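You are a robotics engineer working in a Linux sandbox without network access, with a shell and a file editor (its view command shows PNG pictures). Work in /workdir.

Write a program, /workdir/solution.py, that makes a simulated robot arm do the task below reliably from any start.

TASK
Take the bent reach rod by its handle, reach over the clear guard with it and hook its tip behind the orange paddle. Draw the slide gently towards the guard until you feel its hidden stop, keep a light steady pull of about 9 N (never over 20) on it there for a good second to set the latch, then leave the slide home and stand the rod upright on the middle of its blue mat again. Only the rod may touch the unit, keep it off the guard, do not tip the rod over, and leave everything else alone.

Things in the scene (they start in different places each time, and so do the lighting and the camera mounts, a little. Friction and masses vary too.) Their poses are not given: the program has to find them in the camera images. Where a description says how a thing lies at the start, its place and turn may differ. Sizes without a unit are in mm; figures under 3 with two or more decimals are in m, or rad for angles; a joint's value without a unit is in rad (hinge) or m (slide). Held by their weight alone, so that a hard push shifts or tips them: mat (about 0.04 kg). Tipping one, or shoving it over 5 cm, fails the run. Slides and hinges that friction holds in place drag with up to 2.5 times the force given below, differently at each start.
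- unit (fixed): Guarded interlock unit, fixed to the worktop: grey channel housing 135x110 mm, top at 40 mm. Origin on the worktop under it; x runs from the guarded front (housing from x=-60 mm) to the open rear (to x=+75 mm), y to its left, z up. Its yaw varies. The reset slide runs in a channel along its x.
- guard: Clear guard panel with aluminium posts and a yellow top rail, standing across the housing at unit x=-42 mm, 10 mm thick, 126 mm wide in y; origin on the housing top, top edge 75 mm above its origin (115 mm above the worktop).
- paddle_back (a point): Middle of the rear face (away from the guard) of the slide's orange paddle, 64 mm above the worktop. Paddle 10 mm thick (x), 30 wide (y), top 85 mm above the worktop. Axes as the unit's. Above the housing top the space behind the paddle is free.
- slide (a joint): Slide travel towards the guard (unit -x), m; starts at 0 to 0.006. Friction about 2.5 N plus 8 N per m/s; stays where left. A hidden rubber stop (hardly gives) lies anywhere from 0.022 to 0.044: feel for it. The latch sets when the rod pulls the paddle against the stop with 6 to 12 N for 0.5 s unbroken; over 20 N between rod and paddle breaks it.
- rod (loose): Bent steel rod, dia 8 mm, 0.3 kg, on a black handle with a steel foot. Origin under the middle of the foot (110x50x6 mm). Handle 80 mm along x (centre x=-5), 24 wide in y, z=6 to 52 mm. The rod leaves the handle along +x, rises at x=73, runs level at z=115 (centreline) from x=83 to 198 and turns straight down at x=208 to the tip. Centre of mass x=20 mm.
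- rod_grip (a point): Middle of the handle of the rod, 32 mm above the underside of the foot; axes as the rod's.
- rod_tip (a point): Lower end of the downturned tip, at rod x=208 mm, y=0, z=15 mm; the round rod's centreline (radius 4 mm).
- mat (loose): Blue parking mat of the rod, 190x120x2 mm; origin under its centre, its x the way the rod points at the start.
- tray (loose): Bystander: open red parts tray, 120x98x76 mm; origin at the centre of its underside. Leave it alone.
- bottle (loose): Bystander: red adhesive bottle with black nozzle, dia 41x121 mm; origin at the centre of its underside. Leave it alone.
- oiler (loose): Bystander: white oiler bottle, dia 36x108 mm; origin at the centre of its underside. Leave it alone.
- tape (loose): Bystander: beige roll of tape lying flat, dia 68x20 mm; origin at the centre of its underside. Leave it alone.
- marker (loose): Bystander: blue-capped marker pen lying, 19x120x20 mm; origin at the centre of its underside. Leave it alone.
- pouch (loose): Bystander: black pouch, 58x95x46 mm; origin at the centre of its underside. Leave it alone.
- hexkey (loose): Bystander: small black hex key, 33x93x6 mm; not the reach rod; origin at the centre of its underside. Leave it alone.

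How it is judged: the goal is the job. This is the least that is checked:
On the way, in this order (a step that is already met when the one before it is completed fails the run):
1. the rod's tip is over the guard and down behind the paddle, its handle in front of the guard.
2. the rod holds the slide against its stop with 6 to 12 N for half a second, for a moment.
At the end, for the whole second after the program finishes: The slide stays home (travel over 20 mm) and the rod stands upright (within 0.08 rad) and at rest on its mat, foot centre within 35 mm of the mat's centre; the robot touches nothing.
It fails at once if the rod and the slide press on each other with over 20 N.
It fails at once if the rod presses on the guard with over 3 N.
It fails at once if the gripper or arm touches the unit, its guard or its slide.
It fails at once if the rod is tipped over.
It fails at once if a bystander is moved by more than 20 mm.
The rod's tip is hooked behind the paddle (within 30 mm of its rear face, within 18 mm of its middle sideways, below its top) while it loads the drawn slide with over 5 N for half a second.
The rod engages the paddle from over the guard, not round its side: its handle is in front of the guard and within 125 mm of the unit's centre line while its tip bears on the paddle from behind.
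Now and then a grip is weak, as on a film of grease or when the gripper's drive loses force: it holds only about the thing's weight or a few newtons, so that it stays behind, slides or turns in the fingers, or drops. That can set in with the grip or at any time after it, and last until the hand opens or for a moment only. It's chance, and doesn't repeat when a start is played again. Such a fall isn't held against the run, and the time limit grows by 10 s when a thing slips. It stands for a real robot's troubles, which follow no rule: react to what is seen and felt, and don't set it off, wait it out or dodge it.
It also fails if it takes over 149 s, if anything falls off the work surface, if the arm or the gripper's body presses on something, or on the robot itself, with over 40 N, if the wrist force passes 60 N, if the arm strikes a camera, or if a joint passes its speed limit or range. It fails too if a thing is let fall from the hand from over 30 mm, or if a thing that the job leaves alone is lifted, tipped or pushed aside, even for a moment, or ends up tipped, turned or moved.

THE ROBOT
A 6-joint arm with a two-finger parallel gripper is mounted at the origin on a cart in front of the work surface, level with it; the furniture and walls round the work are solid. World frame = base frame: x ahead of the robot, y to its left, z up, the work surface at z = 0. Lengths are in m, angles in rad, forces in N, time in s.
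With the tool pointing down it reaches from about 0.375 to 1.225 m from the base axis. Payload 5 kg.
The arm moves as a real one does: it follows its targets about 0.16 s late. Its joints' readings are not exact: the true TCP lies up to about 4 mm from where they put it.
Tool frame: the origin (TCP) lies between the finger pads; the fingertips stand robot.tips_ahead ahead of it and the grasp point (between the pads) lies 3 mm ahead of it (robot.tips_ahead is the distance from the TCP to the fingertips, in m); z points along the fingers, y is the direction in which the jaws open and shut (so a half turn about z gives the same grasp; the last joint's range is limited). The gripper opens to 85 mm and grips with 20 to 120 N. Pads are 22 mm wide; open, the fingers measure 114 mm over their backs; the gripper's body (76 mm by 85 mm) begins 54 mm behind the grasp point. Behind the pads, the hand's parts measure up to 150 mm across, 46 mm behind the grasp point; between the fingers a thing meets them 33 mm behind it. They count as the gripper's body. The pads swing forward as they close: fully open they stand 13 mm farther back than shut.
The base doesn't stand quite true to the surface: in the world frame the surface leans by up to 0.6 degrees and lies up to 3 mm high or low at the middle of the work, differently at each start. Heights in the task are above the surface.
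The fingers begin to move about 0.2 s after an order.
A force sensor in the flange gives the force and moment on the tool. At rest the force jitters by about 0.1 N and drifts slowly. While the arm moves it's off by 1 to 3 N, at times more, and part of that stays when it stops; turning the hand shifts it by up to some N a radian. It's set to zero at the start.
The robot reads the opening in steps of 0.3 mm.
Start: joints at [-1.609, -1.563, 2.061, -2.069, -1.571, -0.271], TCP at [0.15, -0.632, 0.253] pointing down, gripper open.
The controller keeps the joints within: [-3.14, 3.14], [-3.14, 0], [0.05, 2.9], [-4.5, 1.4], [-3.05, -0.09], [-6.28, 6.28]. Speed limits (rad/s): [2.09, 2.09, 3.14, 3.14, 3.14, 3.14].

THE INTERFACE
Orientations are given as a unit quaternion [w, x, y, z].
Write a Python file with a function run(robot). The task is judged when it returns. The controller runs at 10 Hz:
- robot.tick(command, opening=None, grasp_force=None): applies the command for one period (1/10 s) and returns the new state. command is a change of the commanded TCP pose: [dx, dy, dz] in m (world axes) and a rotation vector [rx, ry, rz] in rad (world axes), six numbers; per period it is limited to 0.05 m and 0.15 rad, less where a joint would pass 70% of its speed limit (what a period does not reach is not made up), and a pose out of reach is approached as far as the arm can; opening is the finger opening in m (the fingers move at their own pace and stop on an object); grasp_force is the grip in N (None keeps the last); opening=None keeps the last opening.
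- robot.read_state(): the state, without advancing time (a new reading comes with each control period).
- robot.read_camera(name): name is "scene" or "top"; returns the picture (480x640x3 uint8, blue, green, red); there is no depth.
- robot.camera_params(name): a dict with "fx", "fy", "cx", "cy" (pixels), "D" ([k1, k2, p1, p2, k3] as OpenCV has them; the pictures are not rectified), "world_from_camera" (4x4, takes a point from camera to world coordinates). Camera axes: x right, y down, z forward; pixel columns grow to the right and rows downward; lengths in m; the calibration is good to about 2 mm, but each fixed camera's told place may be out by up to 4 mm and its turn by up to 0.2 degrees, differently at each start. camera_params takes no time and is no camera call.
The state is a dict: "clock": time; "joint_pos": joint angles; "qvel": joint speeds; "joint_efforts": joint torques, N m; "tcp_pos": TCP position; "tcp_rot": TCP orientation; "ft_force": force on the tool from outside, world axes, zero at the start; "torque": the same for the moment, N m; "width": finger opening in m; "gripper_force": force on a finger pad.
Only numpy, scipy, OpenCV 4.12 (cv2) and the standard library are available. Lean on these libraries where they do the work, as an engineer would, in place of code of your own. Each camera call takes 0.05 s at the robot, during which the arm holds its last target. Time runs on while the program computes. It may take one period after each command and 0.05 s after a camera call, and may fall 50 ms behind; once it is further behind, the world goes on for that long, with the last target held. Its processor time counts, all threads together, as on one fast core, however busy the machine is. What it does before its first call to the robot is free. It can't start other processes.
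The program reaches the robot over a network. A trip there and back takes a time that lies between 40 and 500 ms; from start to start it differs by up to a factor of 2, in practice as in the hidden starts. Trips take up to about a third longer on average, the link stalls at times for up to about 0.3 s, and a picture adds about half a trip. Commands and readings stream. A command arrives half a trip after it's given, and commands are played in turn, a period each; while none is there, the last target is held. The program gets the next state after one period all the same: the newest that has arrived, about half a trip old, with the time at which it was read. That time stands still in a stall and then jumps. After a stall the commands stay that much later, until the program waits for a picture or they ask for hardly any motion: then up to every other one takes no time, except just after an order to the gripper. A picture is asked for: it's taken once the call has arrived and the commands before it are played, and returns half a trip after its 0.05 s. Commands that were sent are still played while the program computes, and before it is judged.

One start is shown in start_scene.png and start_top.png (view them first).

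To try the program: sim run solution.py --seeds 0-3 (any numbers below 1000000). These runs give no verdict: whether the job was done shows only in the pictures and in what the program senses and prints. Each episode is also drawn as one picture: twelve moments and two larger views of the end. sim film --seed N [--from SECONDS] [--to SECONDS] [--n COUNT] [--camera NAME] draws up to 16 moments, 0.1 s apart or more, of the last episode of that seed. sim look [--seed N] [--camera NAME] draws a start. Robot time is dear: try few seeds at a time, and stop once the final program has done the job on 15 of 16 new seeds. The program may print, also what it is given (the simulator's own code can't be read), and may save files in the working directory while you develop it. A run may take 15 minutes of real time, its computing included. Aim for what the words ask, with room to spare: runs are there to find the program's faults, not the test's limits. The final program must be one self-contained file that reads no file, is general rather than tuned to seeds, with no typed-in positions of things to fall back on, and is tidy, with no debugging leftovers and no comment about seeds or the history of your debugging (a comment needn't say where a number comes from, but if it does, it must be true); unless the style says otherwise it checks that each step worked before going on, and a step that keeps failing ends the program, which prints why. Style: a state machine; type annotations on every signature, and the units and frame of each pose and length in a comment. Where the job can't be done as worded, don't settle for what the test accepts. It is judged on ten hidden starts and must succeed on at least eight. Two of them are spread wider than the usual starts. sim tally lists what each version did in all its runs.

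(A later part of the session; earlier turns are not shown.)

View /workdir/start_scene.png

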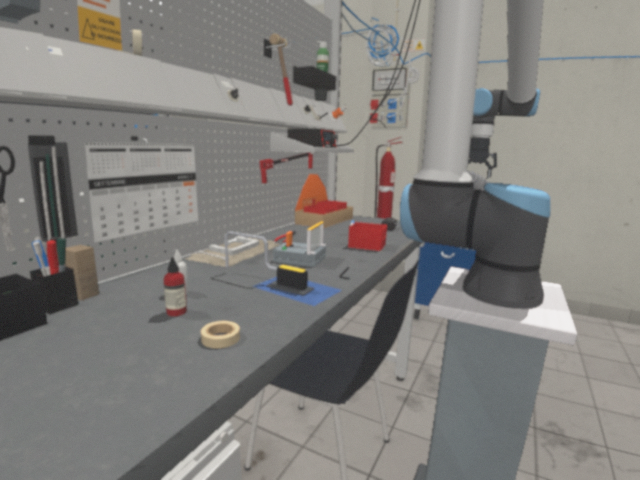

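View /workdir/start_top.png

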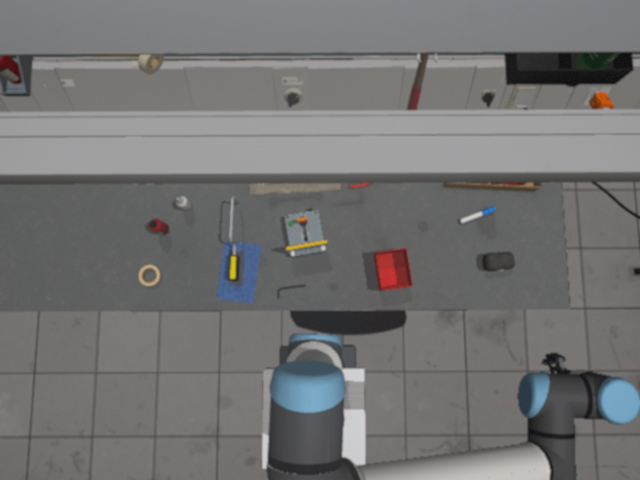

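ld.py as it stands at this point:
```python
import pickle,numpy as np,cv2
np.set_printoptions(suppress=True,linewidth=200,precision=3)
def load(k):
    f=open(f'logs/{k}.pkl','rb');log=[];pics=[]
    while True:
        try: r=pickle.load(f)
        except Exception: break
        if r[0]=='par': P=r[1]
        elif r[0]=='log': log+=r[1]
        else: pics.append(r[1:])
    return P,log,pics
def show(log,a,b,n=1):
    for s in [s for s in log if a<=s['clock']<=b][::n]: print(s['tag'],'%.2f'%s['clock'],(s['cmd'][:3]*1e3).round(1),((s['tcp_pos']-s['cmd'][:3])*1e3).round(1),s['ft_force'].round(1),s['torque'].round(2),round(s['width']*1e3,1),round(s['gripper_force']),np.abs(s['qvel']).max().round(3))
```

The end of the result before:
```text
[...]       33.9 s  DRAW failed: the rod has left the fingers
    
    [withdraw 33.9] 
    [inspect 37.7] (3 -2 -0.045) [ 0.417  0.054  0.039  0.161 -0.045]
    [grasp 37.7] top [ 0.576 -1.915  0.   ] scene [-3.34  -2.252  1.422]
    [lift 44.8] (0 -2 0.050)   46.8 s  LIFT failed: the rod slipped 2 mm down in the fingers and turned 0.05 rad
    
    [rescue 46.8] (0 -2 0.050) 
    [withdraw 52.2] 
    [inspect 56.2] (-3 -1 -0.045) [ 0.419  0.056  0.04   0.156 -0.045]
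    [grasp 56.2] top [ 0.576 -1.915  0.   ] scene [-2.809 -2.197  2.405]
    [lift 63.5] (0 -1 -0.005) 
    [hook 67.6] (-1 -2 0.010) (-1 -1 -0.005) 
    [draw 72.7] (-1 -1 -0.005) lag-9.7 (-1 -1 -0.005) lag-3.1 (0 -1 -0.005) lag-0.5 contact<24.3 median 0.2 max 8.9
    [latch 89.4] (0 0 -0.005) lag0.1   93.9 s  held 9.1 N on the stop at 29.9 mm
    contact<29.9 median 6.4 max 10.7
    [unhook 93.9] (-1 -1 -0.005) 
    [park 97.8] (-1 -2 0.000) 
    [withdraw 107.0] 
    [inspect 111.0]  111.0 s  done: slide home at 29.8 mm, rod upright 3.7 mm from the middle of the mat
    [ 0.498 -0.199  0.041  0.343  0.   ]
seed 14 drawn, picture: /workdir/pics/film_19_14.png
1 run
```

```bash
cd /workdir; cat > sheet.py <<'E'
import sys
from ld import *
P,log,pics=load(sys.argv[1]);a,b=map(float,sys.argv[2:4]);o=[]
for p in pics:
    if a<=p[2]<=b:
        im=cv2.resize(p[4][185:315,240:400] if p[0]=='scene' else p[4][185:315,240:400],None,fx=3,fy=3,interpolation=cv2.INTER_CUBIC);cv2.putText(im,'%s %.1f'%p[1:3],(5,20),0,.6,(0,255,255),2);o.append(im)
o=o[:16];o+=[0*o[0]]*(-len(o)%4);cv2.imwrite('z.png',np.vstack([np.hstack(o[i:i+4]) for i in range(0,len(o),4)]))
E
python3 sheet.py 14 30 74; python3 -c "
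from ld import *
P,log,pics=load(14);show(log,42,53,3);show(log,61,68,3)"
```

View /workdir/z.png

```text
grasp 42.06 [414.8  54.   98. ] [-1.9 -0.4 47.4] [ 0.2 -0.1  0.4] [-0.01  0.11 -0.02] 62.1 0 0.283
grasp 42.35 [416.1  54.2  67.8] [-1.9 -0.4 47.8] [ 0.8  0.1 -0.1] [-0.01  0.1  -0.01] 62.1 0 0.363
grasp 42.66 [417.   54.4  46.6] [-1.4 -0.3 36.2] [ 0.4 -0.3 -0.1] [-0.01  0.09 -0.01] 62.1 0 0.361
grasp 42.97 [417.4  54.4  39. ] [-0.7 -0.1 16.9] [ 0.8 -0.2  0.1] [-0.01  0.11 -0.  ] 62.1 0 0.264
grasp 43.27 [417.4  54.4  39. ] [-0.2  0.   2.4] [ 0.8 -0.4 -0.2] [-0.01  0.1  -0.01] 62.1 0 0.094
grasp 43.55 [417.4  54.4  39. ] [-0.  0.  0.] [ 0.6 -0.   0.4] [-0.01  0.1  -0.01] 62.1 0 0.004
grasp 43.86 [417.4  54.4  39. ] [-0.  0. -0.] [0.5 0.1 0.2] [-0.01  0.1  -0.01] 62.1 0 0.001
grasp 44.16 [417.4  54.4  39. ] [-0.  0. -0.] [ 0.7 -0.1  0.3] [-0.01  0.1  -0.01] 62.1 0 0.001
grasp 44.46 [417.4  54.4  39. ] [ 0.3 -0.1  0.2] [ 0.3 -0.1  4.9] [-0.18  0.27 -0.25] 23.1 78 0.002
grasp 44.77 [417.4  54.4  39. ] [ 0.3 -0.1  0.2] [ 1.  -1.2  3.5] [-0.34  0.01 -0.48] 23.1 78 0.001
lift 45.69 [417.4  54.4  40. ] [ 0.3 -0.1 -0.8] [ 1.  -1.   3.4] [-0.34  0.02 -0.48] 23.1 78 0.001
lift 45.98 [417.4  54.4  50.2] [  0.2  -0.1 -11. ] [ 2.1 -2.3 -2.2] [-0.65 -0.19 -0.51] 23.1 78 0.021
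lift 46.29 [417.4  54.4  54. ] [-0.1 -0.1 -8.5] [ 1.3 -1.9 -3.6] [-0.65  0.02 -0.46] 23.1 78 0.132
lift 46.59 [417.4  54.4  54. ] [-0.1 -0.1 -0.8] [ 1.1 -1.8 -3.9] [-0.64  0.03 -0.45] 23.1 78 0.035
rescue 47.50 [417.4  54.4  54. ] [-0.1 -0.1 -0.1] [ 1.  -2.2 -4.1] [-0.67  0.01 -0.47] 23.1 78 0.0
rescue 47.81 [417.4  54.4  54. ] [-0.1 -0.1 -0.1] [ 1.2 -2.1 -4.2] [-0.69  0.01 -0.47] 23.1 78 0.002
rescue 48.09 [417.4  54.4  54. ] [-0.1 -0.1 -0.1] [ 1.2 -2.1 -4.2] [-0.69  0.01 -0.47] 23.1 78 0.001
rescue 48.42 [417.4  54.4  54. ] [-0.1 -0.1 -0.1] [ 1.2 -2.1 -4.1] [-0.69  0.   -0.48] 23.1 78 0.001
rescue 49.33 [417.4  54.4  54. ] [-0.1 -0.1 -0.1] [ 1.2 -2.  -4.2] [-0.69  0.   -0.47] 23.1 78 0.001
rescue 49.64 [417.4  54.4  50.9] [-0.1 -0.1  3. ] [ 1.4 -2.3 -4.2] [-0.68  0.01 -0.47] 23.1 78 0.001
rescue 49.92 [417.4  54.4  45.2] [-0.1 -0.1  7.9] [ 0.7 -2.4 -2.9] [-0.63 -0.02 -0.44] 23.1 78 0.047
rescue 50.23 [417.4  54.4  45.2] [-0.1 -0.1  1.7] [ 1.  -1.8 -1.4] [-0.61 -0.15 -0.46] 23.1 78 0.065
rescue 50.52 [417.4  54.4  45.2] [ 0.5 -0.2  0.4] [-0.2 -0.7  5.9] [-0.24 -0.76 -0.28] 23.1 79 0.004
rescue 50.83 [417.4  54.4  45.2] [ 0.6 -0.2  0.4] [-0.5 -0.8  6. ] [-0.24 -0.74 -0.28] 23.1 79 0.0
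rescue 51.14 [417.4  54.4  44.8] [ 0.6 -0.2  0.8] [-0.4 -0.6  5.9] [-0.23 -0.74 -0.29] 23.1 79 0.001
rescue 51.42 [417.4  54.4  44.6] [ 0.6 -0.2  0.9] [-0.5 -0.7  6.5] [-0.2  -0.85 -0.27] 23.1 79 0.006
rescue 51.73 [417.4  54.4  44.3] [ 0.8 -0.2  0.8] [-0.5 -0.2  8.6] [-0.1  -1.03 -0.24] 23.1 80 0.002
rescue 52.03 [417.4  54.4  44.1] [ 0.8 -0.2  0.9] [-0.4 -0.1  8.7] [-0.07 -1.1  -0.22] 23.1 80 0.005
withdraw 52.33 [417.4  54.4  44. ] [ 0.9 -0.2  0.8] [-0.5  0.2 10.4] [ 0.02 -1.24 -0.18] 23.1 80 0.002
withdraw 52.63 [417.4  54.4  44. ] [ 1.  -0.3  0.7] [1.7 0.1 8.2] [-0.07 -1.43 -0.26] 23.1 80 0.003
withdraw 52.92 [417.4  54.4  44. ] [ 0.1 -0.   0.1] [-0.1 -0.3  0.2] [-0.01  0.11 -0.01] 36.3 0 0.003
grasp 61.08 [417.8  55.9  60.8] [-1.8 -0.4 44.4] [ 0.1 -0.6  0.2] [-0.01  0.1  -0.01] 62.1 0 0.37
grasp 61.38 [418.5  56.   43.8] [-1.2 -0.2 29.9] [ 0.5 -0.1 -0.2] [-0.01  0.1  -0.01] 62.1 0 0.334
grasp 61.68 [418.7  56.   40.3] [-0.5 -0.1 10.6] [0.3 0.3 0.7] [-0.01  0.1  -0.01] 62.1 0 0.211
grasp 61.98 [418.7  56.   40.3] [-0.1  0.   0.9] [ 0.3 -0.3  0.3] [-0.01  0.09 -0.  ] 62.1 0 0.044
grasp 62.28 [418.7  56.   40.3] [-0.  0. -0.] [ 0.6 -0.2  0.3] [-0.01  0.1  -0.01] 62.1 0 0.001
grasp 62.58 [418.7  56.   40.3] [ 0.  0. -0.] [ 0.5 -0.   0.3] [-0.    0.1  -0.01] 62.1 0 0.0
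grasp 62.88 [418.7  56.   40.3] [ 0.  0. -0.] [ 0.6 -0.2  0.4] [-0.01  0.1  -0.02] 47.6 0 0.0
grasp 63.16 [418.7  56.   40.3] [ 0.3 -0.1  0.2] [ 0.7 -0.5  4.4] [-0.2   0.08 -0.3 ] 23.1 78 0.001
grasp 63.48 [418.7  56.   40.3] [ 0.3 -0.1  0.2] [ 0.6 -0.4  4.6] [-0.2   0.08 -0.29] 23.1 78 0.001
lift 64.42 [418.7  56.   43.2] [ 0.3 -0.1 -2.6] [ 0.5 -0.5  4.3] [-0.21  0.09 -0.29] 23.1 78 0.001
lift 64.70 [418.7  56.   52.5] [ -0.   -0.1 -11.6] [ 1.5 -2.1 -3.1] [-0.53  0.05 -0.4 ] 23.1 78 0.042
lift 65.03 [418.7  56.   55.3] [-0.2 -0.  -7.1] [ 0.5 -1.6 -4.2] [-0.54  0.16 -0.37] 23.1 78 0.113
lift 65.33 [418.7  56.   55.3] [-0.1 -0.  -0.7] [ 0.6 -1.5 -3.6] [-0.44  0.16 -0.3 ] 23.1 78 0.027
lift 66.22 [418.7  56.   55.3] [-0.2 -0.  -0.1] [ 0.8 -1.3 -3.9] [-0.43  0.1  -0.3 ] 23.1 78 0.0
lift 66.53 [418.7  56.   66.2] [ -0.2  -0.  -11. ] [ 0.8 -1.6 -3.9] [-0.44  0.11 -0.31] 23.1 78 0.001
lift 66.83 [418.7  56.   94.6] [ -0.3   0.1 -35. ] [ 0.9 -0.  -3.8] [-0.03  0.17 -0.01] 23.1 78 0.156
lift 67.14 [418.7  56.  129.7] [ -0.2   0.1 -47.8] [-0.7 -0.1 -3.1] [-0.04  0.16 -0.  ] 23.1 78 0.346
lift 67.41 [418.7  56.  158.1] [ -0.1   0.  -48.2] [ 0.7  0.1 -4.9] [-0.03  0.16 -0.01] 23.1 78 0.367
hook 67.73 [418.7  56.  169. ] [ -0.    0.  -23.8] [ 0.8 -1.2 -3.1] [-0.04  0.15 -0.01] 23.1 78 0.284
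```

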